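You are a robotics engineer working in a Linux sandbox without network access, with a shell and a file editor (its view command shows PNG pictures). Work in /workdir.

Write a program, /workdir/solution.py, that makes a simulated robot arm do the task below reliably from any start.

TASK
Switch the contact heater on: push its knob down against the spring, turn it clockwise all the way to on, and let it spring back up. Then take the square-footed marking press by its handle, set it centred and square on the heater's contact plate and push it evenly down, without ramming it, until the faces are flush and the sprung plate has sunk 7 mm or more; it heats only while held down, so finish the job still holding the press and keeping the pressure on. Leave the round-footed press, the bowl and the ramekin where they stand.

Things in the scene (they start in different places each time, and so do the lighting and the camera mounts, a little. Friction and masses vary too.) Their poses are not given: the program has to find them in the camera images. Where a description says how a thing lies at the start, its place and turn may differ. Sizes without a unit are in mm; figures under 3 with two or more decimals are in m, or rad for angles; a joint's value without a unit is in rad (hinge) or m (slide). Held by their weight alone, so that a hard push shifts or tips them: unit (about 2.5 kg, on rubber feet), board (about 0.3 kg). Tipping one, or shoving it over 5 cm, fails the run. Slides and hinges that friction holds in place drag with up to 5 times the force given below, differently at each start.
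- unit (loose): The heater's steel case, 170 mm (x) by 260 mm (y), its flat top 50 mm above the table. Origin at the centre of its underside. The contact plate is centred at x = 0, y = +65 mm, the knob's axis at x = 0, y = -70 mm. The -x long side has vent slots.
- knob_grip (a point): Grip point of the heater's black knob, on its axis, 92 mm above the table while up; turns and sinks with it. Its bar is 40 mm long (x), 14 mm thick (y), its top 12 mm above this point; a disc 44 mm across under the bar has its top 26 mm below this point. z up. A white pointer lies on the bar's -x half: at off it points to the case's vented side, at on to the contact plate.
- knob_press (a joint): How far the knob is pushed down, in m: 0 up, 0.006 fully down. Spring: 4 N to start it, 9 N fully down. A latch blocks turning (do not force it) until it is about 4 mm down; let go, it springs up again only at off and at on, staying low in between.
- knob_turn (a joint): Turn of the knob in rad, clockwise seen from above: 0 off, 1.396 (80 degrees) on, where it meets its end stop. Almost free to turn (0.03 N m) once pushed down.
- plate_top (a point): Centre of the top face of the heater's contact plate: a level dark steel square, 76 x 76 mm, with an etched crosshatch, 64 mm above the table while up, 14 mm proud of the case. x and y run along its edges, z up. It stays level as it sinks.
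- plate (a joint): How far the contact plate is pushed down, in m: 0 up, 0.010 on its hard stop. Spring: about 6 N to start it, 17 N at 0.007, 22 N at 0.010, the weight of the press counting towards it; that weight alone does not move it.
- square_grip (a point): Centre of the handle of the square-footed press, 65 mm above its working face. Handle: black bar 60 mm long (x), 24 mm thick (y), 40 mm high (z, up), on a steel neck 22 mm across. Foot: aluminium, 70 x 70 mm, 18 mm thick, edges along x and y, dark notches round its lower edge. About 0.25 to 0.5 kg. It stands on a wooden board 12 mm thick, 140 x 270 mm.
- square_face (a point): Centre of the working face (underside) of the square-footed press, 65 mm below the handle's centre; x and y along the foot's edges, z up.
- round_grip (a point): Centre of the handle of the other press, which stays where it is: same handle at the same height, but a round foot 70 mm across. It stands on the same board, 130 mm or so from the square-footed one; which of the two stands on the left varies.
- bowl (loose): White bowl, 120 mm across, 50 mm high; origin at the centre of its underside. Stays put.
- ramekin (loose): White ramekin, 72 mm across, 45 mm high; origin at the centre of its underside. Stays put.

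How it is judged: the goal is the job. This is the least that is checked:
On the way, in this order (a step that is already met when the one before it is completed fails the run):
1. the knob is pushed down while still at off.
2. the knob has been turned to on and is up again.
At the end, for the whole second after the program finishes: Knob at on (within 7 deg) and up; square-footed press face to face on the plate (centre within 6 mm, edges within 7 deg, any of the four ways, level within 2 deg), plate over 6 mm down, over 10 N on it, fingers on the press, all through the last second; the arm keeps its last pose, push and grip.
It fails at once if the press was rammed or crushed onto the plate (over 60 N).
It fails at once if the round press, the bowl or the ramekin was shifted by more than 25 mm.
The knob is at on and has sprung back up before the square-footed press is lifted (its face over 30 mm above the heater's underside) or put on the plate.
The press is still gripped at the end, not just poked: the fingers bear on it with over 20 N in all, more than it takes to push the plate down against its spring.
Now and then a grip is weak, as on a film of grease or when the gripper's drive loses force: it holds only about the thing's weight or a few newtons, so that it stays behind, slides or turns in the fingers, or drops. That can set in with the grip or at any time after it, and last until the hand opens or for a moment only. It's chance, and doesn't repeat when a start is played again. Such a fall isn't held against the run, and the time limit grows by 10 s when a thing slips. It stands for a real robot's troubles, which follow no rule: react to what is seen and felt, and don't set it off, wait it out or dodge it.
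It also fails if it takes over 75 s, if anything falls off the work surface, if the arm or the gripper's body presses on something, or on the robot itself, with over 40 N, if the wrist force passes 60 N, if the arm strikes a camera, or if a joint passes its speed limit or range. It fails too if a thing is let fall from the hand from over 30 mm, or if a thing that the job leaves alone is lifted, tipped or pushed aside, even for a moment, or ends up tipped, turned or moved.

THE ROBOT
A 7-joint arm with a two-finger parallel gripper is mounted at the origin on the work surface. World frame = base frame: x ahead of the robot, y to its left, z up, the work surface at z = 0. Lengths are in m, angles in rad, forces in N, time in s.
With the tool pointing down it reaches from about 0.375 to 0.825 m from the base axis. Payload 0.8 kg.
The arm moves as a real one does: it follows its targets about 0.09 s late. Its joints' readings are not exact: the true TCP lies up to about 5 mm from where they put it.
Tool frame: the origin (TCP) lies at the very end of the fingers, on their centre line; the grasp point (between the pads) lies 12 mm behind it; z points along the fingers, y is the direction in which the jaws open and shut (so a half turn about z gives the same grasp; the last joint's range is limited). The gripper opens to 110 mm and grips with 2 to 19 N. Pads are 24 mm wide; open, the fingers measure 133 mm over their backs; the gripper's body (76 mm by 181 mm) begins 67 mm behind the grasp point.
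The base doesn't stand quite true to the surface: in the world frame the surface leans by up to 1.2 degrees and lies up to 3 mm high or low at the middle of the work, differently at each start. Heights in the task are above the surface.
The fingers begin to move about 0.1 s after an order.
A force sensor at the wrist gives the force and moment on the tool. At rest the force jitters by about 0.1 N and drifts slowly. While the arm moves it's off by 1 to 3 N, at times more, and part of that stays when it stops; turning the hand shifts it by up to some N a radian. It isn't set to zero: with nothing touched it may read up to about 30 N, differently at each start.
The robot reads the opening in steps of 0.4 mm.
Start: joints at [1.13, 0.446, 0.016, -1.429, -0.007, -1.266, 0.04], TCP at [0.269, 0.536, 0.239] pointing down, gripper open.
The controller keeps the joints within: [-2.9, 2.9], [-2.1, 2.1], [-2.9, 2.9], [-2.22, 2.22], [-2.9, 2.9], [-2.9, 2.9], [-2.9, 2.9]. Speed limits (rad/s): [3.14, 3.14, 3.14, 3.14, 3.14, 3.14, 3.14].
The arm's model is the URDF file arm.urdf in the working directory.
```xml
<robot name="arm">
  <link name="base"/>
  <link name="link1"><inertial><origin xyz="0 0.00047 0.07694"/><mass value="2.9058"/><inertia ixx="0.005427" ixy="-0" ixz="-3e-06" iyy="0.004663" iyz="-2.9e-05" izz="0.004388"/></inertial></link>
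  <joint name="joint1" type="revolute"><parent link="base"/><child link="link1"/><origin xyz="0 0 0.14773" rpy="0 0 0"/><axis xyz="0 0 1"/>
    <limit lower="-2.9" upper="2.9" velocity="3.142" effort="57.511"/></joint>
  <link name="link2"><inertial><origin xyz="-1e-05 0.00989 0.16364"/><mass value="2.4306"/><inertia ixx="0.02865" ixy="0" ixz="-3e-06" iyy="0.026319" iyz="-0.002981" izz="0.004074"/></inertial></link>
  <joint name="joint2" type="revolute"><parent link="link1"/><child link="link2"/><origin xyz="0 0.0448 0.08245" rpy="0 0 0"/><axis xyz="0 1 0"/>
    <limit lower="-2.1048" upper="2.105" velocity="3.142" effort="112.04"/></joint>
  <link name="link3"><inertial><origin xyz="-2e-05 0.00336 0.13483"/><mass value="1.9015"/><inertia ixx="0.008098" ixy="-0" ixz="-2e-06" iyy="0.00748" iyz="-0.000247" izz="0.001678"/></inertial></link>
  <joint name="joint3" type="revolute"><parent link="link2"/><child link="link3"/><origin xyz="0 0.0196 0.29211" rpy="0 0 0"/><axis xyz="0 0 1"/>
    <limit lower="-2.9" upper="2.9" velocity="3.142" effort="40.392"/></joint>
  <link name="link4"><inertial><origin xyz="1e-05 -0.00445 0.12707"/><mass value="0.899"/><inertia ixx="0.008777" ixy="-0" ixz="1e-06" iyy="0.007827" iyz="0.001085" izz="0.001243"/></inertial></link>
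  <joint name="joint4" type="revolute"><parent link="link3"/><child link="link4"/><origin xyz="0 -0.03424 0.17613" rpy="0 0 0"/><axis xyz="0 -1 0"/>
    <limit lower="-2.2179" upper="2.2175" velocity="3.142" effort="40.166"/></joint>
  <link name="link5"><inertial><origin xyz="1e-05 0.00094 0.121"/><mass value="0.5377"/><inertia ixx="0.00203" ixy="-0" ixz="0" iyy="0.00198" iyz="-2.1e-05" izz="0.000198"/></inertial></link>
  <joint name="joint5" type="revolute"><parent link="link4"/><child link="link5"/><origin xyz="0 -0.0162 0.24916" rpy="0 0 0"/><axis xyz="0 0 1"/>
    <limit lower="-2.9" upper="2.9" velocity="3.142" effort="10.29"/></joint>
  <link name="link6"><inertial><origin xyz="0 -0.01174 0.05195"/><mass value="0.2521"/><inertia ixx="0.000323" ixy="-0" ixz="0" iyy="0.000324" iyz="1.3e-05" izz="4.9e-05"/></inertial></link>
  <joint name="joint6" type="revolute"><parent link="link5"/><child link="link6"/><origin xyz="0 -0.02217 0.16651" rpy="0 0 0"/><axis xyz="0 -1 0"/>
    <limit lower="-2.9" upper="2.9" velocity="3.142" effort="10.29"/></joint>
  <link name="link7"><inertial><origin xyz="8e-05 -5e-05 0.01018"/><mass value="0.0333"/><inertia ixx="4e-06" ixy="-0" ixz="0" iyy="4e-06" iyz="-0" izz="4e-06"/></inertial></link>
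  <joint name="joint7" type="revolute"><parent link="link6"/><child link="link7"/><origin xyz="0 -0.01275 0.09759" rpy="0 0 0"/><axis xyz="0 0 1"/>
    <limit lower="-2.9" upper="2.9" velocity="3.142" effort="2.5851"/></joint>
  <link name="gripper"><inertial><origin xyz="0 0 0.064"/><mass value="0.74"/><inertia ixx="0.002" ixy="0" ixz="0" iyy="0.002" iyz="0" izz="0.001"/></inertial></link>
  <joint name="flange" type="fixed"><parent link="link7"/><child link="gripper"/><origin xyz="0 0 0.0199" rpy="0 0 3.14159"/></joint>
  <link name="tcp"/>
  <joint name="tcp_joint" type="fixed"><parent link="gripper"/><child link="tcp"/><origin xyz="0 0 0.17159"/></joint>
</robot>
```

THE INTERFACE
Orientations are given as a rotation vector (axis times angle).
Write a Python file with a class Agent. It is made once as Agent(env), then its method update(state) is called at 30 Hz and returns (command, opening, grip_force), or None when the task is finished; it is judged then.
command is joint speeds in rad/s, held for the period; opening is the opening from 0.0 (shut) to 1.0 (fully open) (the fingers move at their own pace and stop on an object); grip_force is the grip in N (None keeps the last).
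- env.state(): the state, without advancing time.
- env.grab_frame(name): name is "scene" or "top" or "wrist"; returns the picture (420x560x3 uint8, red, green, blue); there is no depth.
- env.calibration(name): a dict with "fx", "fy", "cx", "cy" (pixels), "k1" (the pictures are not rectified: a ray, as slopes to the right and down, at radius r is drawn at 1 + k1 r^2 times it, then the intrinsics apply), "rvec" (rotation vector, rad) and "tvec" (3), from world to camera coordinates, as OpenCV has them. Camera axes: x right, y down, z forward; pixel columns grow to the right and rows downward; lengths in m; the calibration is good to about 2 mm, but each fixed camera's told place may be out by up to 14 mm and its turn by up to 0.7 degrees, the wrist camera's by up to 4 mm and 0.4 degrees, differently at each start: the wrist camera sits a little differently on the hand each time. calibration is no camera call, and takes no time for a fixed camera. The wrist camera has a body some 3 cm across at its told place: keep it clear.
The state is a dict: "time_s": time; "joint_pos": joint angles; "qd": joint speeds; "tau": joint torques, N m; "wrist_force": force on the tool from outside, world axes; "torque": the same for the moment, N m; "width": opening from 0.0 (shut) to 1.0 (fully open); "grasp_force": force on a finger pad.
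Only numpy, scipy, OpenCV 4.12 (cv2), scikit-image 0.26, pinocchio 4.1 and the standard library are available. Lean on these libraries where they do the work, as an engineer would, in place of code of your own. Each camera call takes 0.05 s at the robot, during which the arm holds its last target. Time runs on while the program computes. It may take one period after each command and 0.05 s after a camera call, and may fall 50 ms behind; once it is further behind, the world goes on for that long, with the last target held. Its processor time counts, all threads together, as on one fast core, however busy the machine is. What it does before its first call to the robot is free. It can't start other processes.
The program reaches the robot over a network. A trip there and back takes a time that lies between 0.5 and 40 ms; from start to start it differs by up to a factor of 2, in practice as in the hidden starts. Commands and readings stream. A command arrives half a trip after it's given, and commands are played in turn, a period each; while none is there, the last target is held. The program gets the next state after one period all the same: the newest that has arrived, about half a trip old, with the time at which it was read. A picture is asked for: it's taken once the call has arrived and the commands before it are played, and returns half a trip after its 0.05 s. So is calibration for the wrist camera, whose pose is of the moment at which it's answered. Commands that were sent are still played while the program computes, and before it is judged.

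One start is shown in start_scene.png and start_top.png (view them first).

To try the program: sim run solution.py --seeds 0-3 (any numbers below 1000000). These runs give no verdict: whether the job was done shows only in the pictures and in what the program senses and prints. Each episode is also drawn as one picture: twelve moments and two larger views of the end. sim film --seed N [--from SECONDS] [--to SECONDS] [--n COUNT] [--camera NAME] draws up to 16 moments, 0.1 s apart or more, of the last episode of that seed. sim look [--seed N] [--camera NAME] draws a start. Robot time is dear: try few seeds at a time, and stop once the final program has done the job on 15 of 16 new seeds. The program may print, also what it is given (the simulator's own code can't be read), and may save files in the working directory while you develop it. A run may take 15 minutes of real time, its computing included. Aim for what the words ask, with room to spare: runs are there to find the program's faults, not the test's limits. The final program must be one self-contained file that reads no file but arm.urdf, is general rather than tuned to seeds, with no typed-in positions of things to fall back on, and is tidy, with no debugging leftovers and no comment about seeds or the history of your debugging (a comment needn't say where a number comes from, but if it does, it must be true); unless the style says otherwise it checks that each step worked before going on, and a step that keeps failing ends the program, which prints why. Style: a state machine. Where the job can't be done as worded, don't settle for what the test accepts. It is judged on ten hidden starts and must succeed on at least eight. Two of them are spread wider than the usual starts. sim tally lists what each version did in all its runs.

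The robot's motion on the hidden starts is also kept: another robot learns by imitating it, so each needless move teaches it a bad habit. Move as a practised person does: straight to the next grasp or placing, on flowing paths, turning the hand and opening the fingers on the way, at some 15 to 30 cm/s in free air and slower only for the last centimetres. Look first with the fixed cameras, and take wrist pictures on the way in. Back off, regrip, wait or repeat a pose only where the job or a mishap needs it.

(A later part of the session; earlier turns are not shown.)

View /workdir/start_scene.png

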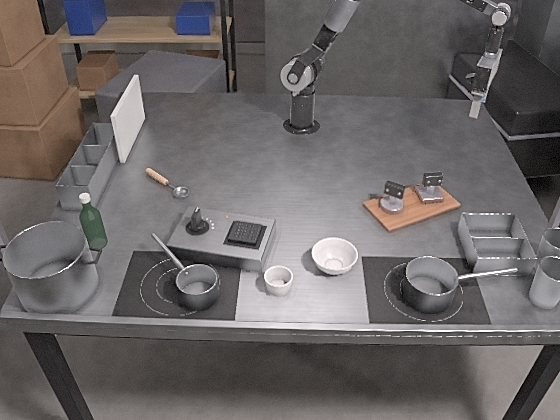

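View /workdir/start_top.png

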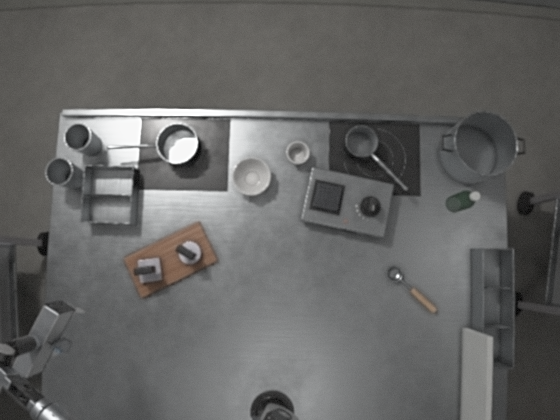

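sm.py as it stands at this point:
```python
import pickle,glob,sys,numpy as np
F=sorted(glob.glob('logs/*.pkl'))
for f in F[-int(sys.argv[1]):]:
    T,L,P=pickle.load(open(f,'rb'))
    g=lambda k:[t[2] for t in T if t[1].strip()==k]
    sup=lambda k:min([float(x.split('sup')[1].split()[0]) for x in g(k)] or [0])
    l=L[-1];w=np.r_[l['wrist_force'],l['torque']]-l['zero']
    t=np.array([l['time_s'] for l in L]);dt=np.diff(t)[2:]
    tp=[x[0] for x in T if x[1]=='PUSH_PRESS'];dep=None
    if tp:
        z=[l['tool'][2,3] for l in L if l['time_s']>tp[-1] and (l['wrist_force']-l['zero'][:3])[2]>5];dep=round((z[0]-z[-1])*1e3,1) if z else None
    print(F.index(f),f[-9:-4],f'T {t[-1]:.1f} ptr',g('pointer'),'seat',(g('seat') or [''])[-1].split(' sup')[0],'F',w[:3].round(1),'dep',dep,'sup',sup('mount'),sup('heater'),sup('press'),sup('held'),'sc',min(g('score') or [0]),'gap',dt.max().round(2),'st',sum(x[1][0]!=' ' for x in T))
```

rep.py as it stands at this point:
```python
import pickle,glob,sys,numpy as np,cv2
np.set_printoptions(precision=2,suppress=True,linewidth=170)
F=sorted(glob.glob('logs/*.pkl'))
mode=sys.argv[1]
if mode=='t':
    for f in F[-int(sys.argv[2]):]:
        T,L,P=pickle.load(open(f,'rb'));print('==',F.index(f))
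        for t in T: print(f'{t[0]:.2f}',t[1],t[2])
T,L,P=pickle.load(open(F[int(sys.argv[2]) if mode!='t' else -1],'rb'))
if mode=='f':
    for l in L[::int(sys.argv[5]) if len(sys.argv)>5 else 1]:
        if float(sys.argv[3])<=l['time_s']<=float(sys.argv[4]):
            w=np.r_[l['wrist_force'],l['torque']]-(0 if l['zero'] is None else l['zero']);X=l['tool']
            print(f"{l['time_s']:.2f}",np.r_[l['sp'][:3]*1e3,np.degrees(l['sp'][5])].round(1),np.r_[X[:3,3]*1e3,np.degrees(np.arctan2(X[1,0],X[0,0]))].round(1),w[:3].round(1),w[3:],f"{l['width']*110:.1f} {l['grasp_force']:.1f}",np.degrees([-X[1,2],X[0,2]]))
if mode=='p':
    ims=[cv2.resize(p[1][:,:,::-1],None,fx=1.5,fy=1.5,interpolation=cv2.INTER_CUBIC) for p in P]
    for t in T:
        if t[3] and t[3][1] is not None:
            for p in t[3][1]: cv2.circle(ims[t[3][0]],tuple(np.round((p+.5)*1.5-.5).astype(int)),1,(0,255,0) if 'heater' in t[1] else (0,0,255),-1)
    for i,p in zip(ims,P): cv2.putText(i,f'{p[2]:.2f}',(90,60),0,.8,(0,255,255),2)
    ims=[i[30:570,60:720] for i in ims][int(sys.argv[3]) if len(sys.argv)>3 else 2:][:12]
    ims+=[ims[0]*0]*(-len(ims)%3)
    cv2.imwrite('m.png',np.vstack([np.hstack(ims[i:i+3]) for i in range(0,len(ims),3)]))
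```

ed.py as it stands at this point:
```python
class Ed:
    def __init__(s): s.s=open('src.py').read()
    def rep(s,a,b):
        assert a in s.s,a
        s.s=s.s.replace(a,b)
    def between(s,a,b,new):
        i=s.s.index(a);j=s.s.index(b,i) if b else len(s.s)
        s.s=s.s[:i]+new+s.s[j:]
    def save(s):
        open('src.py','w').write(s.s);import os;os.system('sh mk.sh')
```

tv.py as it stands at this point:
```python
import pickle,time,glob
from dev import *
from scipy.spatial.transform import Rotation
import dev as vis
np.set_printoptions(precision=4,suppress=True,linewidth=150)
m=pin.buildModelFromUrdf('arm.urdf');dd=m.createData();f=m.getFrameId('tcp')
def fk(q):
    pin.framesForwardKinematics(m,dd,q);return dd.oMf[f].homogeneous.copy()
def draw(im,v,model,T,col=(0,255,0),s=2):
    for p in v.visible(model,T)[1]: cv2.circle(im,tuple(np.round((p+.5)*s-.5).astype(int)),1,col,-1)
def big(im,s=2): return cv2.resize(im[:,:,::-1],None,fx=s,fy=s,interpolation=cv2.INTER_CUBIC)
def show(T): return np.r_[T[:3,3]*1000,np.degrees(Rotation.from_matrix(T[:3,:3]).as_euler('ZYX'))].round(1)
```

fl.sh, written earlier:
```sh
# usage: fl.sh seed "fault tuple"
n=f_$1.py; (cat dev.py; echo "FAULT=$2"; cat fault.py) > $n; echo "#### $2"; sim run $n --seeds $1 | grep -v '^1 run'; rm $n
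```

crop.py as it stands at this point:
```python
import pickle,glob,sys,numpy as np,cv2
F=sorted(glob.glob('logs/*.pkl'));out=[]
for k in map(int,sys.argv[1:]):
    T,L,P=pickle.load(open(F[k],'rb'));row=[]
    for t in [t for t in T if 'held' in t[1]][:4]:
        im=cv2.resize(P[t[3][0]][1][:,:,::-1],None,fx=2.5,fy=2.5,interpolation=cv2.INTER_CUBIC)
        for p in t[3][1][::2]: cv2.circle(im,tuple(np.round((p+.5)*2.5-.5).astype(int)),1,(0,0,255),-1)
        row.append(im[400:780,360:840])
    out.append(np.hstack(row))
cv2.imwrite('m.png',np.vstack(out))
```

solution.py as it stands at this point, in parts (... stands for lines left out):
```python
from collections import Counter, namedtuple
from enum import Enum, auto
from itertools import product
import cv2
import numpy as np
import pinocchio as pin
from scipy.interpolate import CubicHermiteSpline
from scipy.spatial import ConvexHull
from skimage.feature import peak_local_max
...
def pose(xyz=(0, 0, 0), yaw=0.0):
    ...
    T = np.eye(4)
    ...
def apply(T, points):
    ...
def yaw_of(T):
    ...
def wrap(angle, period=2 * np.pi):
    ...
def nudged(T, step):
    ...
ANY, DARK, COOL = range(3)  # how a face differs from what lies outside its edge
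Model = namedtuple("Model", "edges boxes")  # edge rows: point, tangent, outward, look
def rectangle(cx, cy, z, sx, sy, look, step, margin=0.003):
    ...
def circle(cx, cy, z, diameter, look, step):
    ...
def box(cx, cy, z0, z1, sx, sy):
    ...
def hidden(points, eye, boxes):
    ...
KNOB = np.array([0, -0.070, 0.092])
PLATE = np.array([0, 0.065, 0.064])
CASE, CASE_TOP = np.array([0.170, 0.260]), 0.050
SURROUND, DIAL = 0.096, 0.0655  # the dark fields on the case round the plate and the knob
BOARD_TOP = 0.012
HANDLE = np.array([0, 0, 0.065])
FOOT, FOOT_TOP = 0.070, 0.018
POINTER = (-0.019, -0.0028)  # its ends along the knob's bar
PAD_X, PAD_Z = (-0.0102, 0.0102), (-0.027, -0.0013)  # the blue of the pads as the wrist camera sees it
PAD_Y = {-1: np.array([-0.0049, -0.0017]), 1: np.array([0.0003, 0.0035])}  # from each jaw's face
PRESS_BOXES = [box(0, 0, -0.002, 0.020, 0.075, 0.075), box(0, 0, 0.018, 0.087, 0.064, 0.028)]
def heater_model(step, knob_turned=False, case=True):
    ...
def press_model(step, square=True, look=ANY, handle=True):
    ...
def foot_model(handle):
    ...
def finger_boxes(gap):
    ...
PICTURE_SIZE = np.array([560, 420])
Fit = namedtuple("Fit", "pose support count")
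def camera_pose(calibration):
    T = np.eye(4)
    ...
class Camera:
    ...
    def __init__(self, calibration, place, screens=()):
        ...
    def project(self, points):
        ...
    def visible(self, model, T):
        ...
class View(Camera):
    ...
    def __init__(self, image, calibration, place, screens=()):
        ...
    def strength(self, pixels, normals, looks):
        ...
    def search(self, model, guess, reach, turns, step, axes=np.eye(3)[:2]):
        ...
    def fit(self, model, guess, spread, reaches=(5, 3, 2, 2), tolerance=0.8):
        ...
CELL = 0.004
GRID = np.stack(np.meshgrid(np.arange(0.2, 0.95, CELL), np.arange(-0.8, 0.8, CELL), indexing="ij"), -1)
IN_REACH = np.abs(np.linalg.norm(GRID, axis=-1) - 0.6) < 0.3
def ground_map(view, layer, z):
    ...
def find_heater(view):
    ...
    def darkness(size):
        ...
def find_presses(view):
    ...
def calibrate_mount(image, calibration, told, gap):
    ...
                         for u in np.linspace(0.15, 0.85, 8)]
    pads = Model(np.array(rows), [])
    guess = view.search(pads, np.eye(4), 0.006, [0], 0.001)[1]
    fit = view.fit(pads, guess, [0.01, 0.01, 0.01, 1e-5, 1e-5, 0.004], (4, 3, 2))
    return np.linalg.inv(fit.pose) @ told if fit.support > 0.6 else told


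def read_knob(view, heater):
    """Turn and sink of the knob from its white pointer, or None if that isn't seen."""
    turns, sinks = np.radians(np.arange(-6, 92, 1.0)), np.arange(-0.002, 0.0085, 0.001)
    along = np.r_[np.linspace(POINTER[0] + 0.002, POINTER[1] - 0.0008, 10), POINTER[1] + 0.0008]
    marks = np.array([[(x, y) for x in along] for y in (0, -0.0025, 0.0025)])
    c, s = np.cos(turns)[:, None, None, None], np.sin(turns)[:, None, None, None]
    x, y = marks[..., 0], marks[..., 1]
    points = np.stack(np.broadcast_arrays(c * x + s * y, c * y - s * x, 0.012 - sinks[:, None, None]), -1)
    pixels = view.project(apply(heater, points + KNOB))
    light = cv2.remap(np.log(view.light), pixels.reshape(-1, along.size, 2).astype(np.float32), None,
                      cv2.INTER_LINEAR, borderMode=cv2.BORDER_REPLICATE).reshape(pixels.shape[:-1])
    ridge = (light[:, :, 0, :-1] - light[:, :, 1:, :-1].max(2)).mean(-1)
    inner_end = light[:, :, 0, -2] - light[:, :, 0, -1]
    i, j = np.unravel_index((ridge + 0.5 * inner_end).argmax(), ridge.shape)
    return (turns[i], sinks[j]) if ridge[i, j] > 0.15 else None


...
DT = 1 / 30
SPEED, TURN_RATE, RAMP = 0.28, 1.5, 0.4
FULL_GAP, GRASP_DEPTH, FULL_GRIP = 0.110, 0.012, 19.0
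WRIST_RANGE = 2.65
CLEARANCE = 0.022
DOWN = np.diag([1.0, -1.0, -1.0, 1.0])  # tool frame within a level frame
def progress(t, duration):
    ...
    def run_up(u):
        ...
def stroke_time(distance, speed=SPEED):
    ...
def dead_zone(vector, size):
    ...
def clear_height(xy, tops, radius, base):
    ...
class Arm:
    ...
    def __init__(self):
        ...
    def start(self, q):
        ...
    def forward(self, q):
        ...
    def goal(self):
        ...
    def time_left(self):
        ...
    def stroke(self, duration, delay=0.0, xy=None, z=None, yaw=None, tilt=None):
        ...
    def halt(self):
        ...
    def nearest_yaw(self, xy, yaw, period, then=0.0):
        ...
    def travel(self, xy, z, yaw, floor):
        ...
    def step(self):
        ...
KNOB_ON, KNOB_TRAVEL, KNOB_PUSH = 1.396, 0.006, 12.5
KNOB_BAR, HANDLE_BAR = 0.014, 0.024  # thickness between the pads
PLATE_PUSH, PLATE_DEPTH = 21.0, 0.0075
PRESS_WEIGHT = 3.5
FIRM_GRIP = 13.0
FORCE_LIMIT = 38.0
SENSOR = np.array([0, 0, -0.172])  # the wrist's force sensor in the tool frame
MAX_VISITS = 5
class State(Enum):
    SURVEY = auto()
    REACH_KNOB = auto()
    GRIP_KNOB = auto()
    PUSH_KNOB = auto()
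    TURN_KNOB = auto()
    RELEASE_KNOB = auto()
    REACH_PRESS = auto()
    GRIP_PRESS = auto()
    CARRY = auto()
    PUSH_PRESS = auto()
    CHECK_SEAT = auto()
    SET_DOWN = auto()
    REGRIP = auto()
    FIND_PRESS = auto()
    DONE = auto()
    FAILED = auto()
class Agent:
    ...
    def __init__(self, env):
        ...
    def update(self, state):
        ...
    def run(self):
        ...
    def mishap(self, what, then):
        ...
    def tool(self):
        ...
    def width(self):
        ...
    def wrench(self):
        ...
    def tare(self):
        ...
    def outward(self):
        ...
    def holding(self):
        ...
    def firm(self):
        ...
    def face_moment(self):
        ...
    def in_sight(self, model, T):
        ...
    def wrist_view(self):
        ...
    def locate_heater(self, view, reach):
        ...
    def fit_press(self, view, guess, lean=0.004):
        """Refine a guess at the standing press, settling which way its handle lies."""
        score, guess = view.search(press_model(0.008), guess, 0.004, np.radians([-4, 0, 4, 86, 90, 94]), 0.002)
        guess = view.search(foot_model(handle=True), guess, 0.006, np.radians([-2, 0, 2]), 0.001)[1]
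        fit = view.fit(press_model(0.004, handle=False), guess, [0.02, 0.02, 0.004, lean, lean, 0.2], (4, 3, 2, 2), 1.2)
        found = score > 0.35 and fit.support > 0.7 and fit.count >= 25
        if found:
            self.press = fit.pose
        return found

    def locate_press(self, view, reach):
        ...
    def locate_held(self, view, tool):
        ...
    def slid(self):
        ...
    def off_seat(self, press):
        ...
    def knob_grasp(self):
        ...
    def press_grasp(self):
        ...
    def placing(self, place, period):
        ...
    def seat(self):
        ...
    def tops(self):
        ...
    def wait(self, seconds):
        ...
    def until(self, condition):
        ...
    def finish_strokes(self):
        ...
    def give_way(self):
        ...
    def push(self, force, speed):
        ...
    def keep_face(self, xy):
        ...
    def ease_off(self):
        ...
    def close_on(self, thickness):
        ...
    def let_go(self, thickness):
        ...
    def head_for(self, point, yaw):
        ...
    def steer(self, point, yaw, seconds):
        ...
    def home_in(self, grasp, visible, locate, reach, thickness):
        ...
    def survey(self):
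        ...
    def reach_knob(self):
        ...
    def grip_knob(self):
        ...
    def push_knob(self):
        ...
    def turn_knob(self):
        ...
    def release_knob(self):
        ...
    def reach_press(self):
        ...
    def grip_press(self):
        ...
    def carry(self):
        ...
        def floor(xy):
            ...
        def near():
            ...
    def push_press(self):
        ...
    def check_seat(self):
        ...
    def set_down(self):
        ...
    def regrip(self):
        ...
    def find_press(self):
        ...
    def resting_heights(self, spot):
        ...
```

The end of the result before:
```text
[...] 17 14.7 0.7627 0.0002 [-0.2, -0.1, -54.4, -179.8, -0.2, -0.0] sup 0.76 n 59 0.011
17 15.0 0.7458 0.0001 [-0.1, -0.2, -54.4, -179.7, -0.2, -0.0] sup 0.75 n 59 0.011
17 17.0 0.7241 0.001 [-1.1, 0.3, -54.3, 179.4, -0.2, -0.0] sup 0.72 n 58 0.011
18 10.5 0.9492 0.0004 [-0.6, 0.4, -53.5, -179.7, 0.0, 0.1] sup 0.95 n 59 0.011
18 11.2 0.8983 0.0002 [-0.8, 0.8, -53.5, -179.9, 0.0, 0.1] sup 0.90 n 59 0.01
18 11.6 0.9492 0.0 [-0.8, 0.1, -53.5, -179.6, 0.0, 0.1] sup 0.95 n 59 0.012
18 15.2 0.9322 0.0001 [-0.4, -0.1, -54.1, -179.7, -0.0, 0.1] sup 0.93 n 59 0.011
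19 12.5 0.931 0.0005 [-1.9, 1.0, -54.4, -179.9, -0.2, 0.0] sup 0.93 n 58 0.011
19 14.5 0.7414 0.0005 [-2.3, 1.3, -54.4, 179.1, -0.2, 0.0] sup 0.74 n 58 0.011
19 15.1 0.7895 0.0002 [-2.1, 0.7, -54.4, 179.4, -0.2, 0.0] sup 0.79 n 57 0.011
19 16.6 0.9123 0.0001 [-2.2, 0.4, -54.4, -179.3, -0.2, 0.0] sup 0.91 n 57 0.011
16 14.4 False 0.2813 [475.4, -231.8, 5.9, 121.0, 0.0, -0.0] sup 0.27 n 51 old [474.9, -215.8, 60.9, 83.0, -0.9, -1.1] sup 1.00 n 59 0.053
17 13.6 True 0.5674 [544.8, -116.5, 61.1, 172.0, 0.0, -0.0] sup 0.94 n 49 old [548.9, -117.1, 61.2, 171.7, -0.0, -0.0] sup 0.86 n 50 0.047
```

```bash
cd /workdir; sh fl.sh 16 "('CARRY',1.1,'drop',0.5)"; sh fl.sh 17 "('CARRY',0.0,'drop',0.3)"; sh fl.sh 18 "('TURN_KNOB',0.55,'drop',0.4)"; sh fl.sh 19 "('CARRY',0.1,'weak',99)"; python sm.py 4
```

```text
#### ('CARRY',1.1,'drop',0.5)
seed 16: ran (28.87 s, 1.32 s of it while the program computed)
  peaks (forces smoothed over 0.04 s; joint_speed as a share of its limit): {'wrist_N': 19.01, 'joint_speed': 0.48}
  printed:
    13.0 s: the fingers slide on the handle
    16.5 s: no firm grip on the handle
    21.5 s: no firm grip on the handle
    25.2 s: press: it can't be made out in the wrist picture
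    27.0 s: the square-footed press isn't standing anywhere near where it was lost
    gave up: the square-footed press isn't standing anywhere near where it was lost
    logs/1799218649894227041.pkl
seed 16 drawn, picture: /workdir/pics/film_39_16.png
#### ('CARRY',0.0,'drop',0.3)
seed 17: ran (17.6 s)
  peaks (forces smoothed over 0.04 s; joint_speed as a share of its limit): {'wrist_N': 21.01, 'joint_speed': 0.39}
  printed:
    9.6 s: the press slips in the fingers
    done: the press is held down on the plate
    logs/1799218755675168390.pkl
seed 17 drawn, picture: /workdir/pics/film_40_17.png
#### ('TURN_KNOB',0.55,'drop',0.4)
seed 18: ran (19.62 s)
  peaks (forces smoothed over 0.04 s; joint_speed as a share of its limit): {'wrist_N': 20.06, 'joint_speed': 0.4}
  printed:
    6.0 s: the knob's end stop wasn't felt
    6.4 s: the knob is at 24 degrees, 3 mm down
    done: the press is held down on the plate
    logs/1799218808833430076.pkl
seed 18 drawn, picture: /workdir/pics/film_41_18.png
#### ('CARRY',0.1,'weak',99)
seed 19: ran (19.29 s)
  peaks (forces smoothed over 0.04 s; joint_speed as a share of its limit): {'wrist_N': 21.38, 'joint_speed': 0.39}
  printed:
    11.5 s: the press slips in the fingers
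    done: the press is held down on the plate
    logs/1799218864864536416.pkl
seed 19 drawn, picture: /workdir/pics/film_42_19.png
20 27041 T 27.0 ptr ['83.0 0.001 1.0171'] seat [5.2, 0.4, 2.7, 0.1, -0.6, 0.4] F [ 0.3  1.1 -0.4] dep None sup 0.67 1.0 0.21 0.61 sc 0.2396 gap 0.37 st 18
21 68390 T 16.3 ptr ['81.0 0.001 0.592'] seat [0.3, -0.7, -12.6, 89.9, -0.2, -0.6] F [ 3.5  1.8 21.5] dep 9.7 sup 0.91 1.0 0.91 0.79 sc 0.5943 gap 0.09 st 15
22 30076 T 18.3 ptr ['24.0 0.003 0.7926', '77.0 0.001 0.8427'] seat [0.6, -0.5, -14.0, 89.6, 0.2, -0.6] F [ 2.8 -1.  21.1] dep 9.4 sup 0.94 0.97 1.0 0.73 sc 0.5567 gap 0.09 st 16
23 36416 T 18.0 ptr ['80.0 0.002 0.9131'] seat [1.8, -0.5, -11.8, -0.2, -1.0, 0.1] F [ 1.4  0.2 21.5] dep 9.6 sup 0.81 0.99 0.95 0.64 sc 0.4833 gap 0.09 st 15
```

```bash
cd /workdir; python rep.py t 4 | awk '/^== 20/{q=1} /^== 21/{q=0} /GRIP_PRESS/{p=1} p&&q'; python rep.py f 20 11.5 13.2 2; python rep.py p 20 7
```

View /workdir/m.png

```text
10.66 GRIP_PRESS 
10.99   seat [-159.9, 213.1, -54.7, 11.5, -0.2, 0.5] sup 0.00 n 0
10.99 CARRY 
11.32   unslid 0.9322 0.0003
11.32   held [0.5, -0.3, -53.2, -0.1, -0.0, 0.0] sup 0.93 n 59
12.28   unslid 0.4237 0.0009
12.28   held [-1.2, -0.8, -73.7, -0.5, -0.0, 0.0] sup 0.81 n 64
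12.28   heater [636.5, -262.1, 5.0, -4.5, 0.1, -0.5] sup 1.00 n 115
12.62   unslid 0.2462 0.0003
12.62   held [9.3, 0.4, -97.9, -0.8, -0.0, 0.0] sup 0.61 n 77
12.62   heater [636.0, -262.3, 4.8, -4.7, 0.2, -0.5] sup 1.00 n 90
13.01 PUSH_PRESS 
13.01 REGRIP 
13.01   seat [5.2, 0.4, 2.7, 0.1, -0.6, 0.4] sup 0.00 n 0
13.88   press [659.4, -197.2, 73.9, 85.4, -0.0, -0.0] sup 0.94 n 34
13.88   score 0.3574
15.46 GRIP_PRESS 
16.46 FIND_PRESS 
17.79   press [652.1, -195.2, 78.1, -5.0, 0.6, -3.4] sup 0.84 n 58
17.79   score 0.422
17.79 REACH_PRESS 
19.29   press [664.1, -180.5, 79.7, -5.4, 0.6, -3.4] sup 0.80 n 59
19.29   score 0.3514
19.78   press [665.5, -182.9, 77.0, 85.2, 0.6, -3.4] sup 0.83 n 42
19.78   score 0.3105
20.50 GRIP_PRESS 
21.50 FIND_PRESS 
22.93   press [646.3, -198.2, 67.0, 84.8, -0.4, 0.6] sup 0.97 n 32
22.93   score 0.4583
22.93 REACH_PRESS 
24.25   press [648.9, -215.3, 65.2, 85.3, -0.4, 0.6] sup 0.65 n 60
24.25   score 0.3368
24.57   press [645.6, -215.6, 65.4, 85.3, -0.4, 0.6] sup 0.66 n 59
24.57   score 0.3385
24.88   press [645.2, -215.5, 64.7, 85.4, -0.4, 0.6] sup 0.64 n 59
24.88   score 0.3148
25.20 FIND_PRESS 
25.73   press [588.8, -105.4, 55.9, 175.9, 0.4, -1.1] sup 0.50 n 40
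25.73   score 0.3034
25.73   press [646.6, -122.6, 54.8, 175.3, 0.0, 0.0] sup 0.49 n 39
25.73   score 0.3168
25.73   press [610.3, -113.1, 69.5, 120.4, 0.0, -0.4] sup 0.21 n 33
25.73   score 0.2396
25.73   press [641.5, -188.1, 59.1, -4.0, -0.5, -0.9] sup 0.73 n 33
25.73   score 0.2903
26.97   press [732.8, -320.5, 53.9, 119.7, -0.5, 0.3] sup 0.41 n 49
26.97   score 0.3412
26.97   press [639.5, -76.1, 10.0, 85.1, 0.6, 0.0] sup 0.52 n 61
26.97   score 0.3516
26.97   press [779.3, -316.9, 11.2, 18.8, 0.1, -0.6] sup 0.46 n 46
26.97   score 0.3378
26.97   press [630.2, -190.0, 54.9, -4.9, 0.4, 0.1] sup 0.53 n 51
26.97   score 0.3231
11.54 [505.5  14.6 131.9   6.3] [496.6  25.9 109.2   6.9] [-0.3  1.2 -4.9] [ 0.09  0.11 -0.01] 23.8 18.9 [ 0.02 -0.46]
11.61 [512.7   3.1 138.8   5.7] [500.   22.8 121.7   6.9] [-1.5  1.  -4.2] [ 0.15  0.09 -0.02] 23.8 18.9 [-0.03 -0.35]
11.68 [521.9 -11.4 142.1   4.9] [506.3  15.2 132.1   6.6] [-1.   1.  -3.9] [ 0.15  0.06 -0.01] 23.8 18.9 [-0.05 -0.18]
11.74 [531.8 -27.2 142.9   4.1] [514.6   3.4 140.1   6. ] [-0.7  0.3 -3.2] [ 0.1   0.06 -0.01] 23.8 18.9 [-0.06  0.06]
11.81 [541.7 -42.9 142.9   3.3] [524.5 -11.4 144.2   5.2] [ 0.3  0.8 -3.7] [ 0.04  0.   -0.02] 23.8 18.9 [-0.03  0.23]
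11.88 [551.7 -58.7 142.9   2.5] [534.3 -27.5 145.1   4.3] [ 0.7  0.2 -3.5] [ 0.02 -0.   -0.01] 23.8 18.9 [-0.01  0.22]
11.94 [561.7 -74.5 142.9   1.7] [543.9 -43.6 144.7   3.5] [-0.3  1.2 -4.6] [-0.    0.03 -0.02] 23.8 18.9 [0.   0.13]
12.01 [571.6 -90.3 142.9   0.9] [553.7 -59.5 144.3   2.7] [-0.6  0.3 -4.7] [ 0.01  0.03 -0.03] 23.8 18.9 [0.01 0.07]
12.07 [ 581.6 -106.1  142.9    0.1] [563.7 -75.3 144.2   1.8] [-0.5  1.4 -4.5] [ 0.01  0.03 -0.03] 23.8 18.9 [0.01 0.05]
12.14 [ 591.5 -121.9  142.9   -0.7] [573.7 -90.9 144.2   1. ] [-0.7 -0.  -4.5] [ 0.02  0.02 -0.03] 23.8 18.9 [-0.    0.04]
12.21 [ 601.5 -137.7  142.9   -1.5] [ 583.7 -106.7  144.1    0.2] [-0.8  0.2 -3.8] [ 0.03  0.03 -0.04] 23.8 18.9 [0.   0.03]
12.28 [ 611.5 -153.5  142.9   -2.3] [ 594.4 -123.1  145.1   -0.6] [-0.3  0.4  0.9] [ 0.03  0.02 -0.03] 28.8 0.0 [0.04 0.15]
12.39 [ 621.5 -168.4  143.8   -3. ] [ 608.2 -144.9  146.    -1.8] [-1.2  0.4  0. ] [ 0.1   0.05 -0.03] 32.7 0.0 [0.09 0.31]
12.46 [ 630.8 -180.7  146.1   -3.5] [ 614.5 -156.4  146.6   -2.4] [-1.7 -0.  -0.6] [ 0.08  0.05 -0.04] 33.1 0.0 [0.07 0.19]
12.53 [ 637.8 -189.3  148.7   -3.7] [ 623.6 -170.9  148.2   -3.1] [-0.  -1.9  0.1] [ 0.02  0.02 -0.03] 33.1 0.0 [0.15 0.2 ]
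12.59 [ 641.7 -194.1  150.    -3.9] [ 632.4 -183.3  150.4   -3.6] [-0.6 -1.  -0.5] [-0.02  0.   -0.04] 33.1 0.0 [0.22 0.25]
12.71 [ 642.4 -195.9  151.1   -3.9] [ 641.6 -194.7  153.3   -4. ] [0. 0. 0.] [0. 0. 0.] 32.3 0.0 [0.27 0.36]
12.78 [ 640.  -196.2  156.1   -3.9] [ 642.4 -195.6  153.4   -4. ] [-0.5  0.2 -0.1] [0.04 0.02 0.  ] 26.2 0.0 [0.19 0.25]
12.84 [ 635.8 -196.4  163.5   -3.9] [ 641.6 -195.6  153.8   -3.9] [-0.5  0.4 -0.7] [0.06 0.01 0.01] 17.7 0.0 [0.09 0.06]
12.91 [ 632.5 -196.5  168.3   -3.9] [ 639.7 -195.8  157.6   -3.9] [-1.   1.7 -1.1] [ 0.06  0.05 -0.  ] 8.5 0.0 [ 0.04 -0.05]
12.97 [ 631.5 -196.4  168.7   -3.9] [ 638.  -196.3  165.5   -3.8] [-0.6  0.9  0.5] [0.06 0.05 0.02] 1.9 0.0 [0.12 0.22]
13.04 [ 631.5 -196.4  168.7   -3.9] [ 636.  -196.5  170.9   -3.8] [-1.   0.3  0.8] [0.06 0.06 0.01] 0.4 0.0 [0.17 0.42]
13.11 [ 631.5 -196.4  168.7   -3.9] [ 634.5 -196.6  171.9   -3.8] [-1.1  0.5  0.2] [0.06 0.05 0.01] 0.4 0.0 [0.16 0.39]
13.18 [ 631.5 -196.4  168.7   -3.9] [ 633.3 -196.6  171.    -3.8] [-0.8  0.4  0.2] [0.06 0.06 0.01] 5.4 0.0 [0.13 0.26]
```

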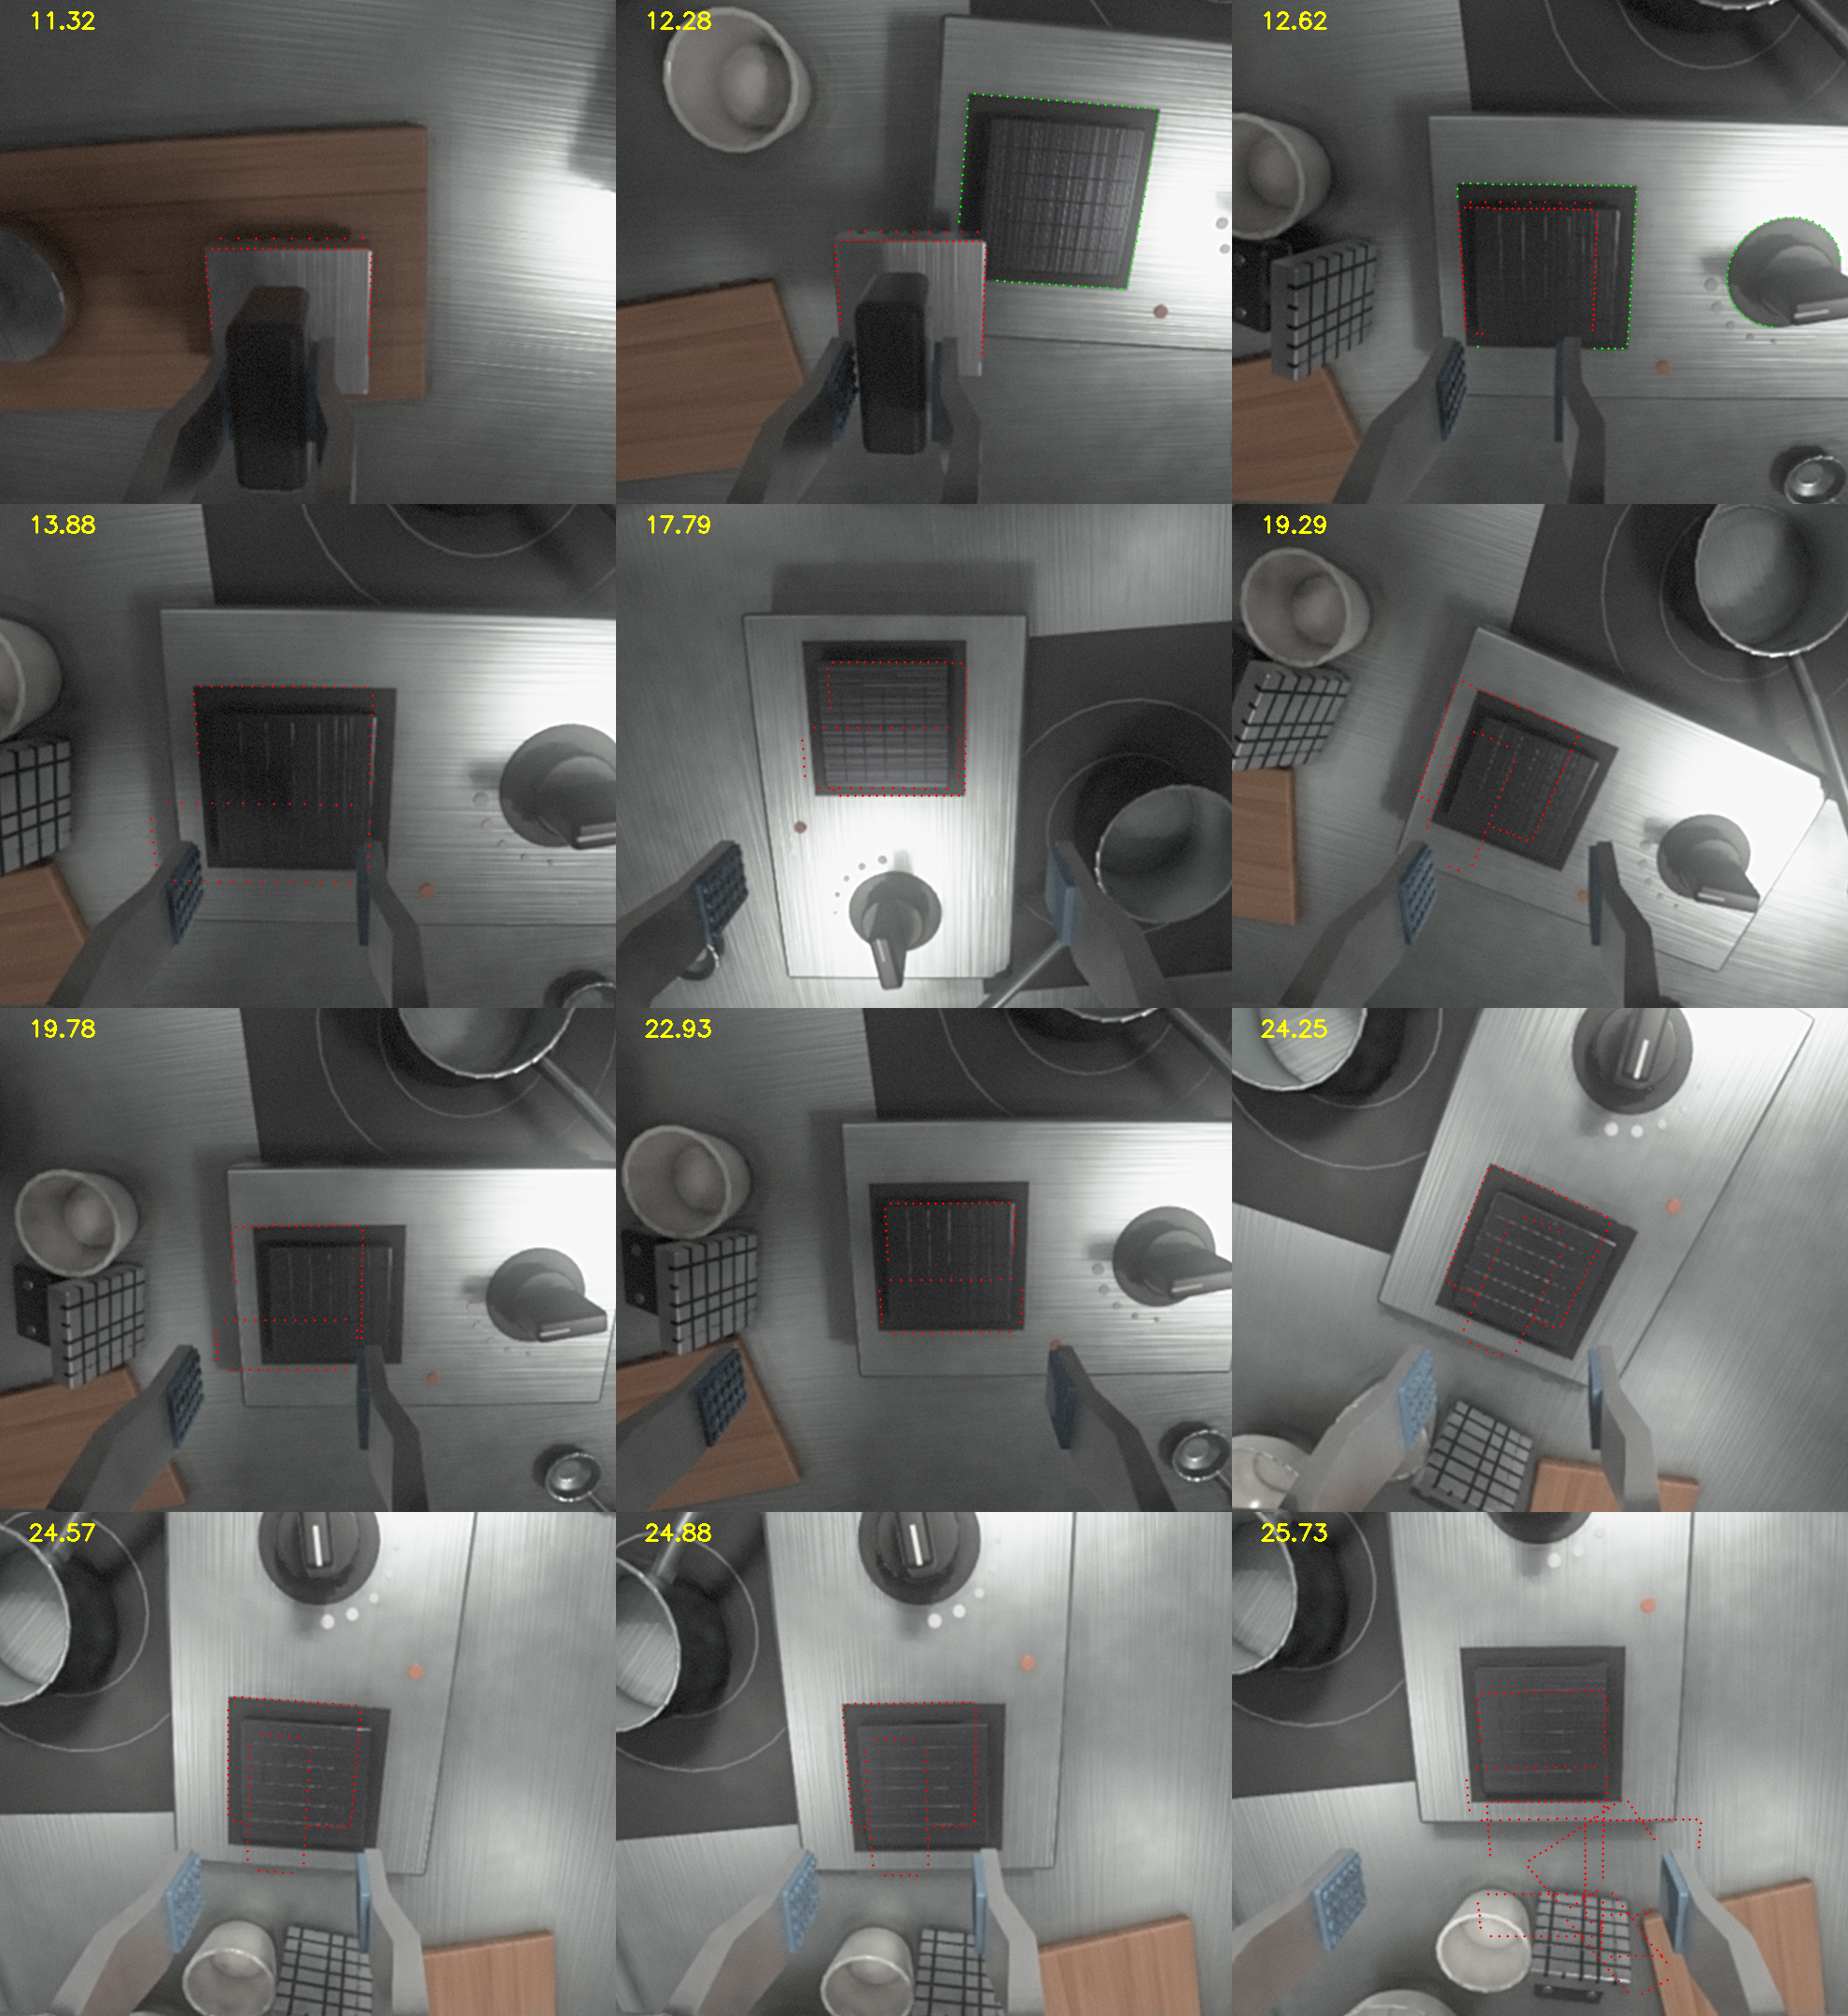

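```bash
cd /workdir; python - <<'E'
from ed import Ed
e=Ed()
e.rep("def read_knob",'''def looks_like_press(view, T):
    """Whether a black handle stands over a bright foot there, which tells a press from the heater's plate."""
    def light(edges):
        pixels = view.visible(press_model(0.01)._replace(edges=edges), T)[1].round().astype(int)
        return view.light[pixels[:, 1], pixels[:, 0]]

    foot = light(rectangle(0, 0, FOOT_TOP, 0.060, 0.060, ANY, 0.004))
    handle = light(rectangle(0, 0, 0.085, 0.048, 0.012, ANY, 0.004))
    trace("ratio", np.median(foot) / np.percentile(handle, 25) if min(len(foot), len(handle)) > 5 else 0)
    return min(len(foot), len(handle)) > 5 and np.median(foot) > 1.3 * np.percentile(handle, 25)


def read_knob''')
e.rep("found = score > 0.35 and fit.support > 0.7 and fit.count >= 25","found = looks_like_press(view, fit.pose) and score > 0.38 and fit.support > 0.7 and fit.count >= 25")
e.save()
E
cat > t13.py <<'E'
from tv import *
import dev,sys
for k,fn in enumerate(sorted(glob.glob('logs/*.pkl'))):
    T,L,P=pickle.load(open(fn,'rb'));o=[]
    for i,t in enumerate(T):
        if t[1].strip()!='press': continue
        p=P[t[3][0]];d=p[3];v=View(p[1],d['lens'],d['tool']@d['mount'],[(d['tool'],finger_boxes(d['width']))])
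        x=eval(t[2].split(' sup')[0]);looks_like_press(v,pose(np.array(x[:3])/1e3,np.radians(x[3])));o.append(dev._T[-1][2][:4]+'/'+T[i+1][2][:4])
    print(k,*o)
E
python t13.py
```

```text
0 1.53/[505 1.90/[505 2.18/
1 2.79/[660 2.72/
2 2.40/0.53 2.35/0.67 3.26/0.53
3 2.15/0.66 2.07/0.73 2.02/0.56 1.96/0.61 2.0/0.53 1.99/0.53 1.95/0.56
4 0.0/0.53 2.67/0.71
5 1.49/0.55 2.48/0.74 4.17/0.62
6 2.20/0.62 2.35/0.65 2.46/0.56 2.20/0.53 2.62/0.62
7 2.36/0.44 2.84/0.61
8 2.2/0.57 2.32/0.64
9 2.13/0.68 2.06/0.72
10 1.50/0.55 2.46/0.73
11 2.38/0.44 2.76/0.62
12 2.09/0.60 2.33/0.70
13 1.41/0.53 2.25/0.69
14 2.26/0.69 2.51/0.71
15 2.36/0.60 2.30/0.61
16 2.38/0.59 2.55/0.69 2.37/0.62 2.34/0.69 2.29/0.73 2.33/0.55
17 1.94/0.54 2.52/0.73 2.95/0.56
18 2.47/0.60 1.94/0.70 2.44/0.52
19 2.11/0.44 2.04/0.51
20 0.0/0.53 2.13/0.66 0.98/0.35 0.71/0.42 1.25/0.35 1.07/0.31 1.13/0.45 1.06/0.33 1.02/0.33 1.02/0.31 1.28/0.30 1.15/0.31 1.32/0.23 1.05/0.29 1.48/0.34 1.22/0.35 1.21/0.33 1.01/0.32
21 2.90/0.59 2.36/0.67 2.67/0.59
22 1.82/0.55 2.12/0.76
23 2.46/0.48 2.42/0.66 3.07/0.56
```

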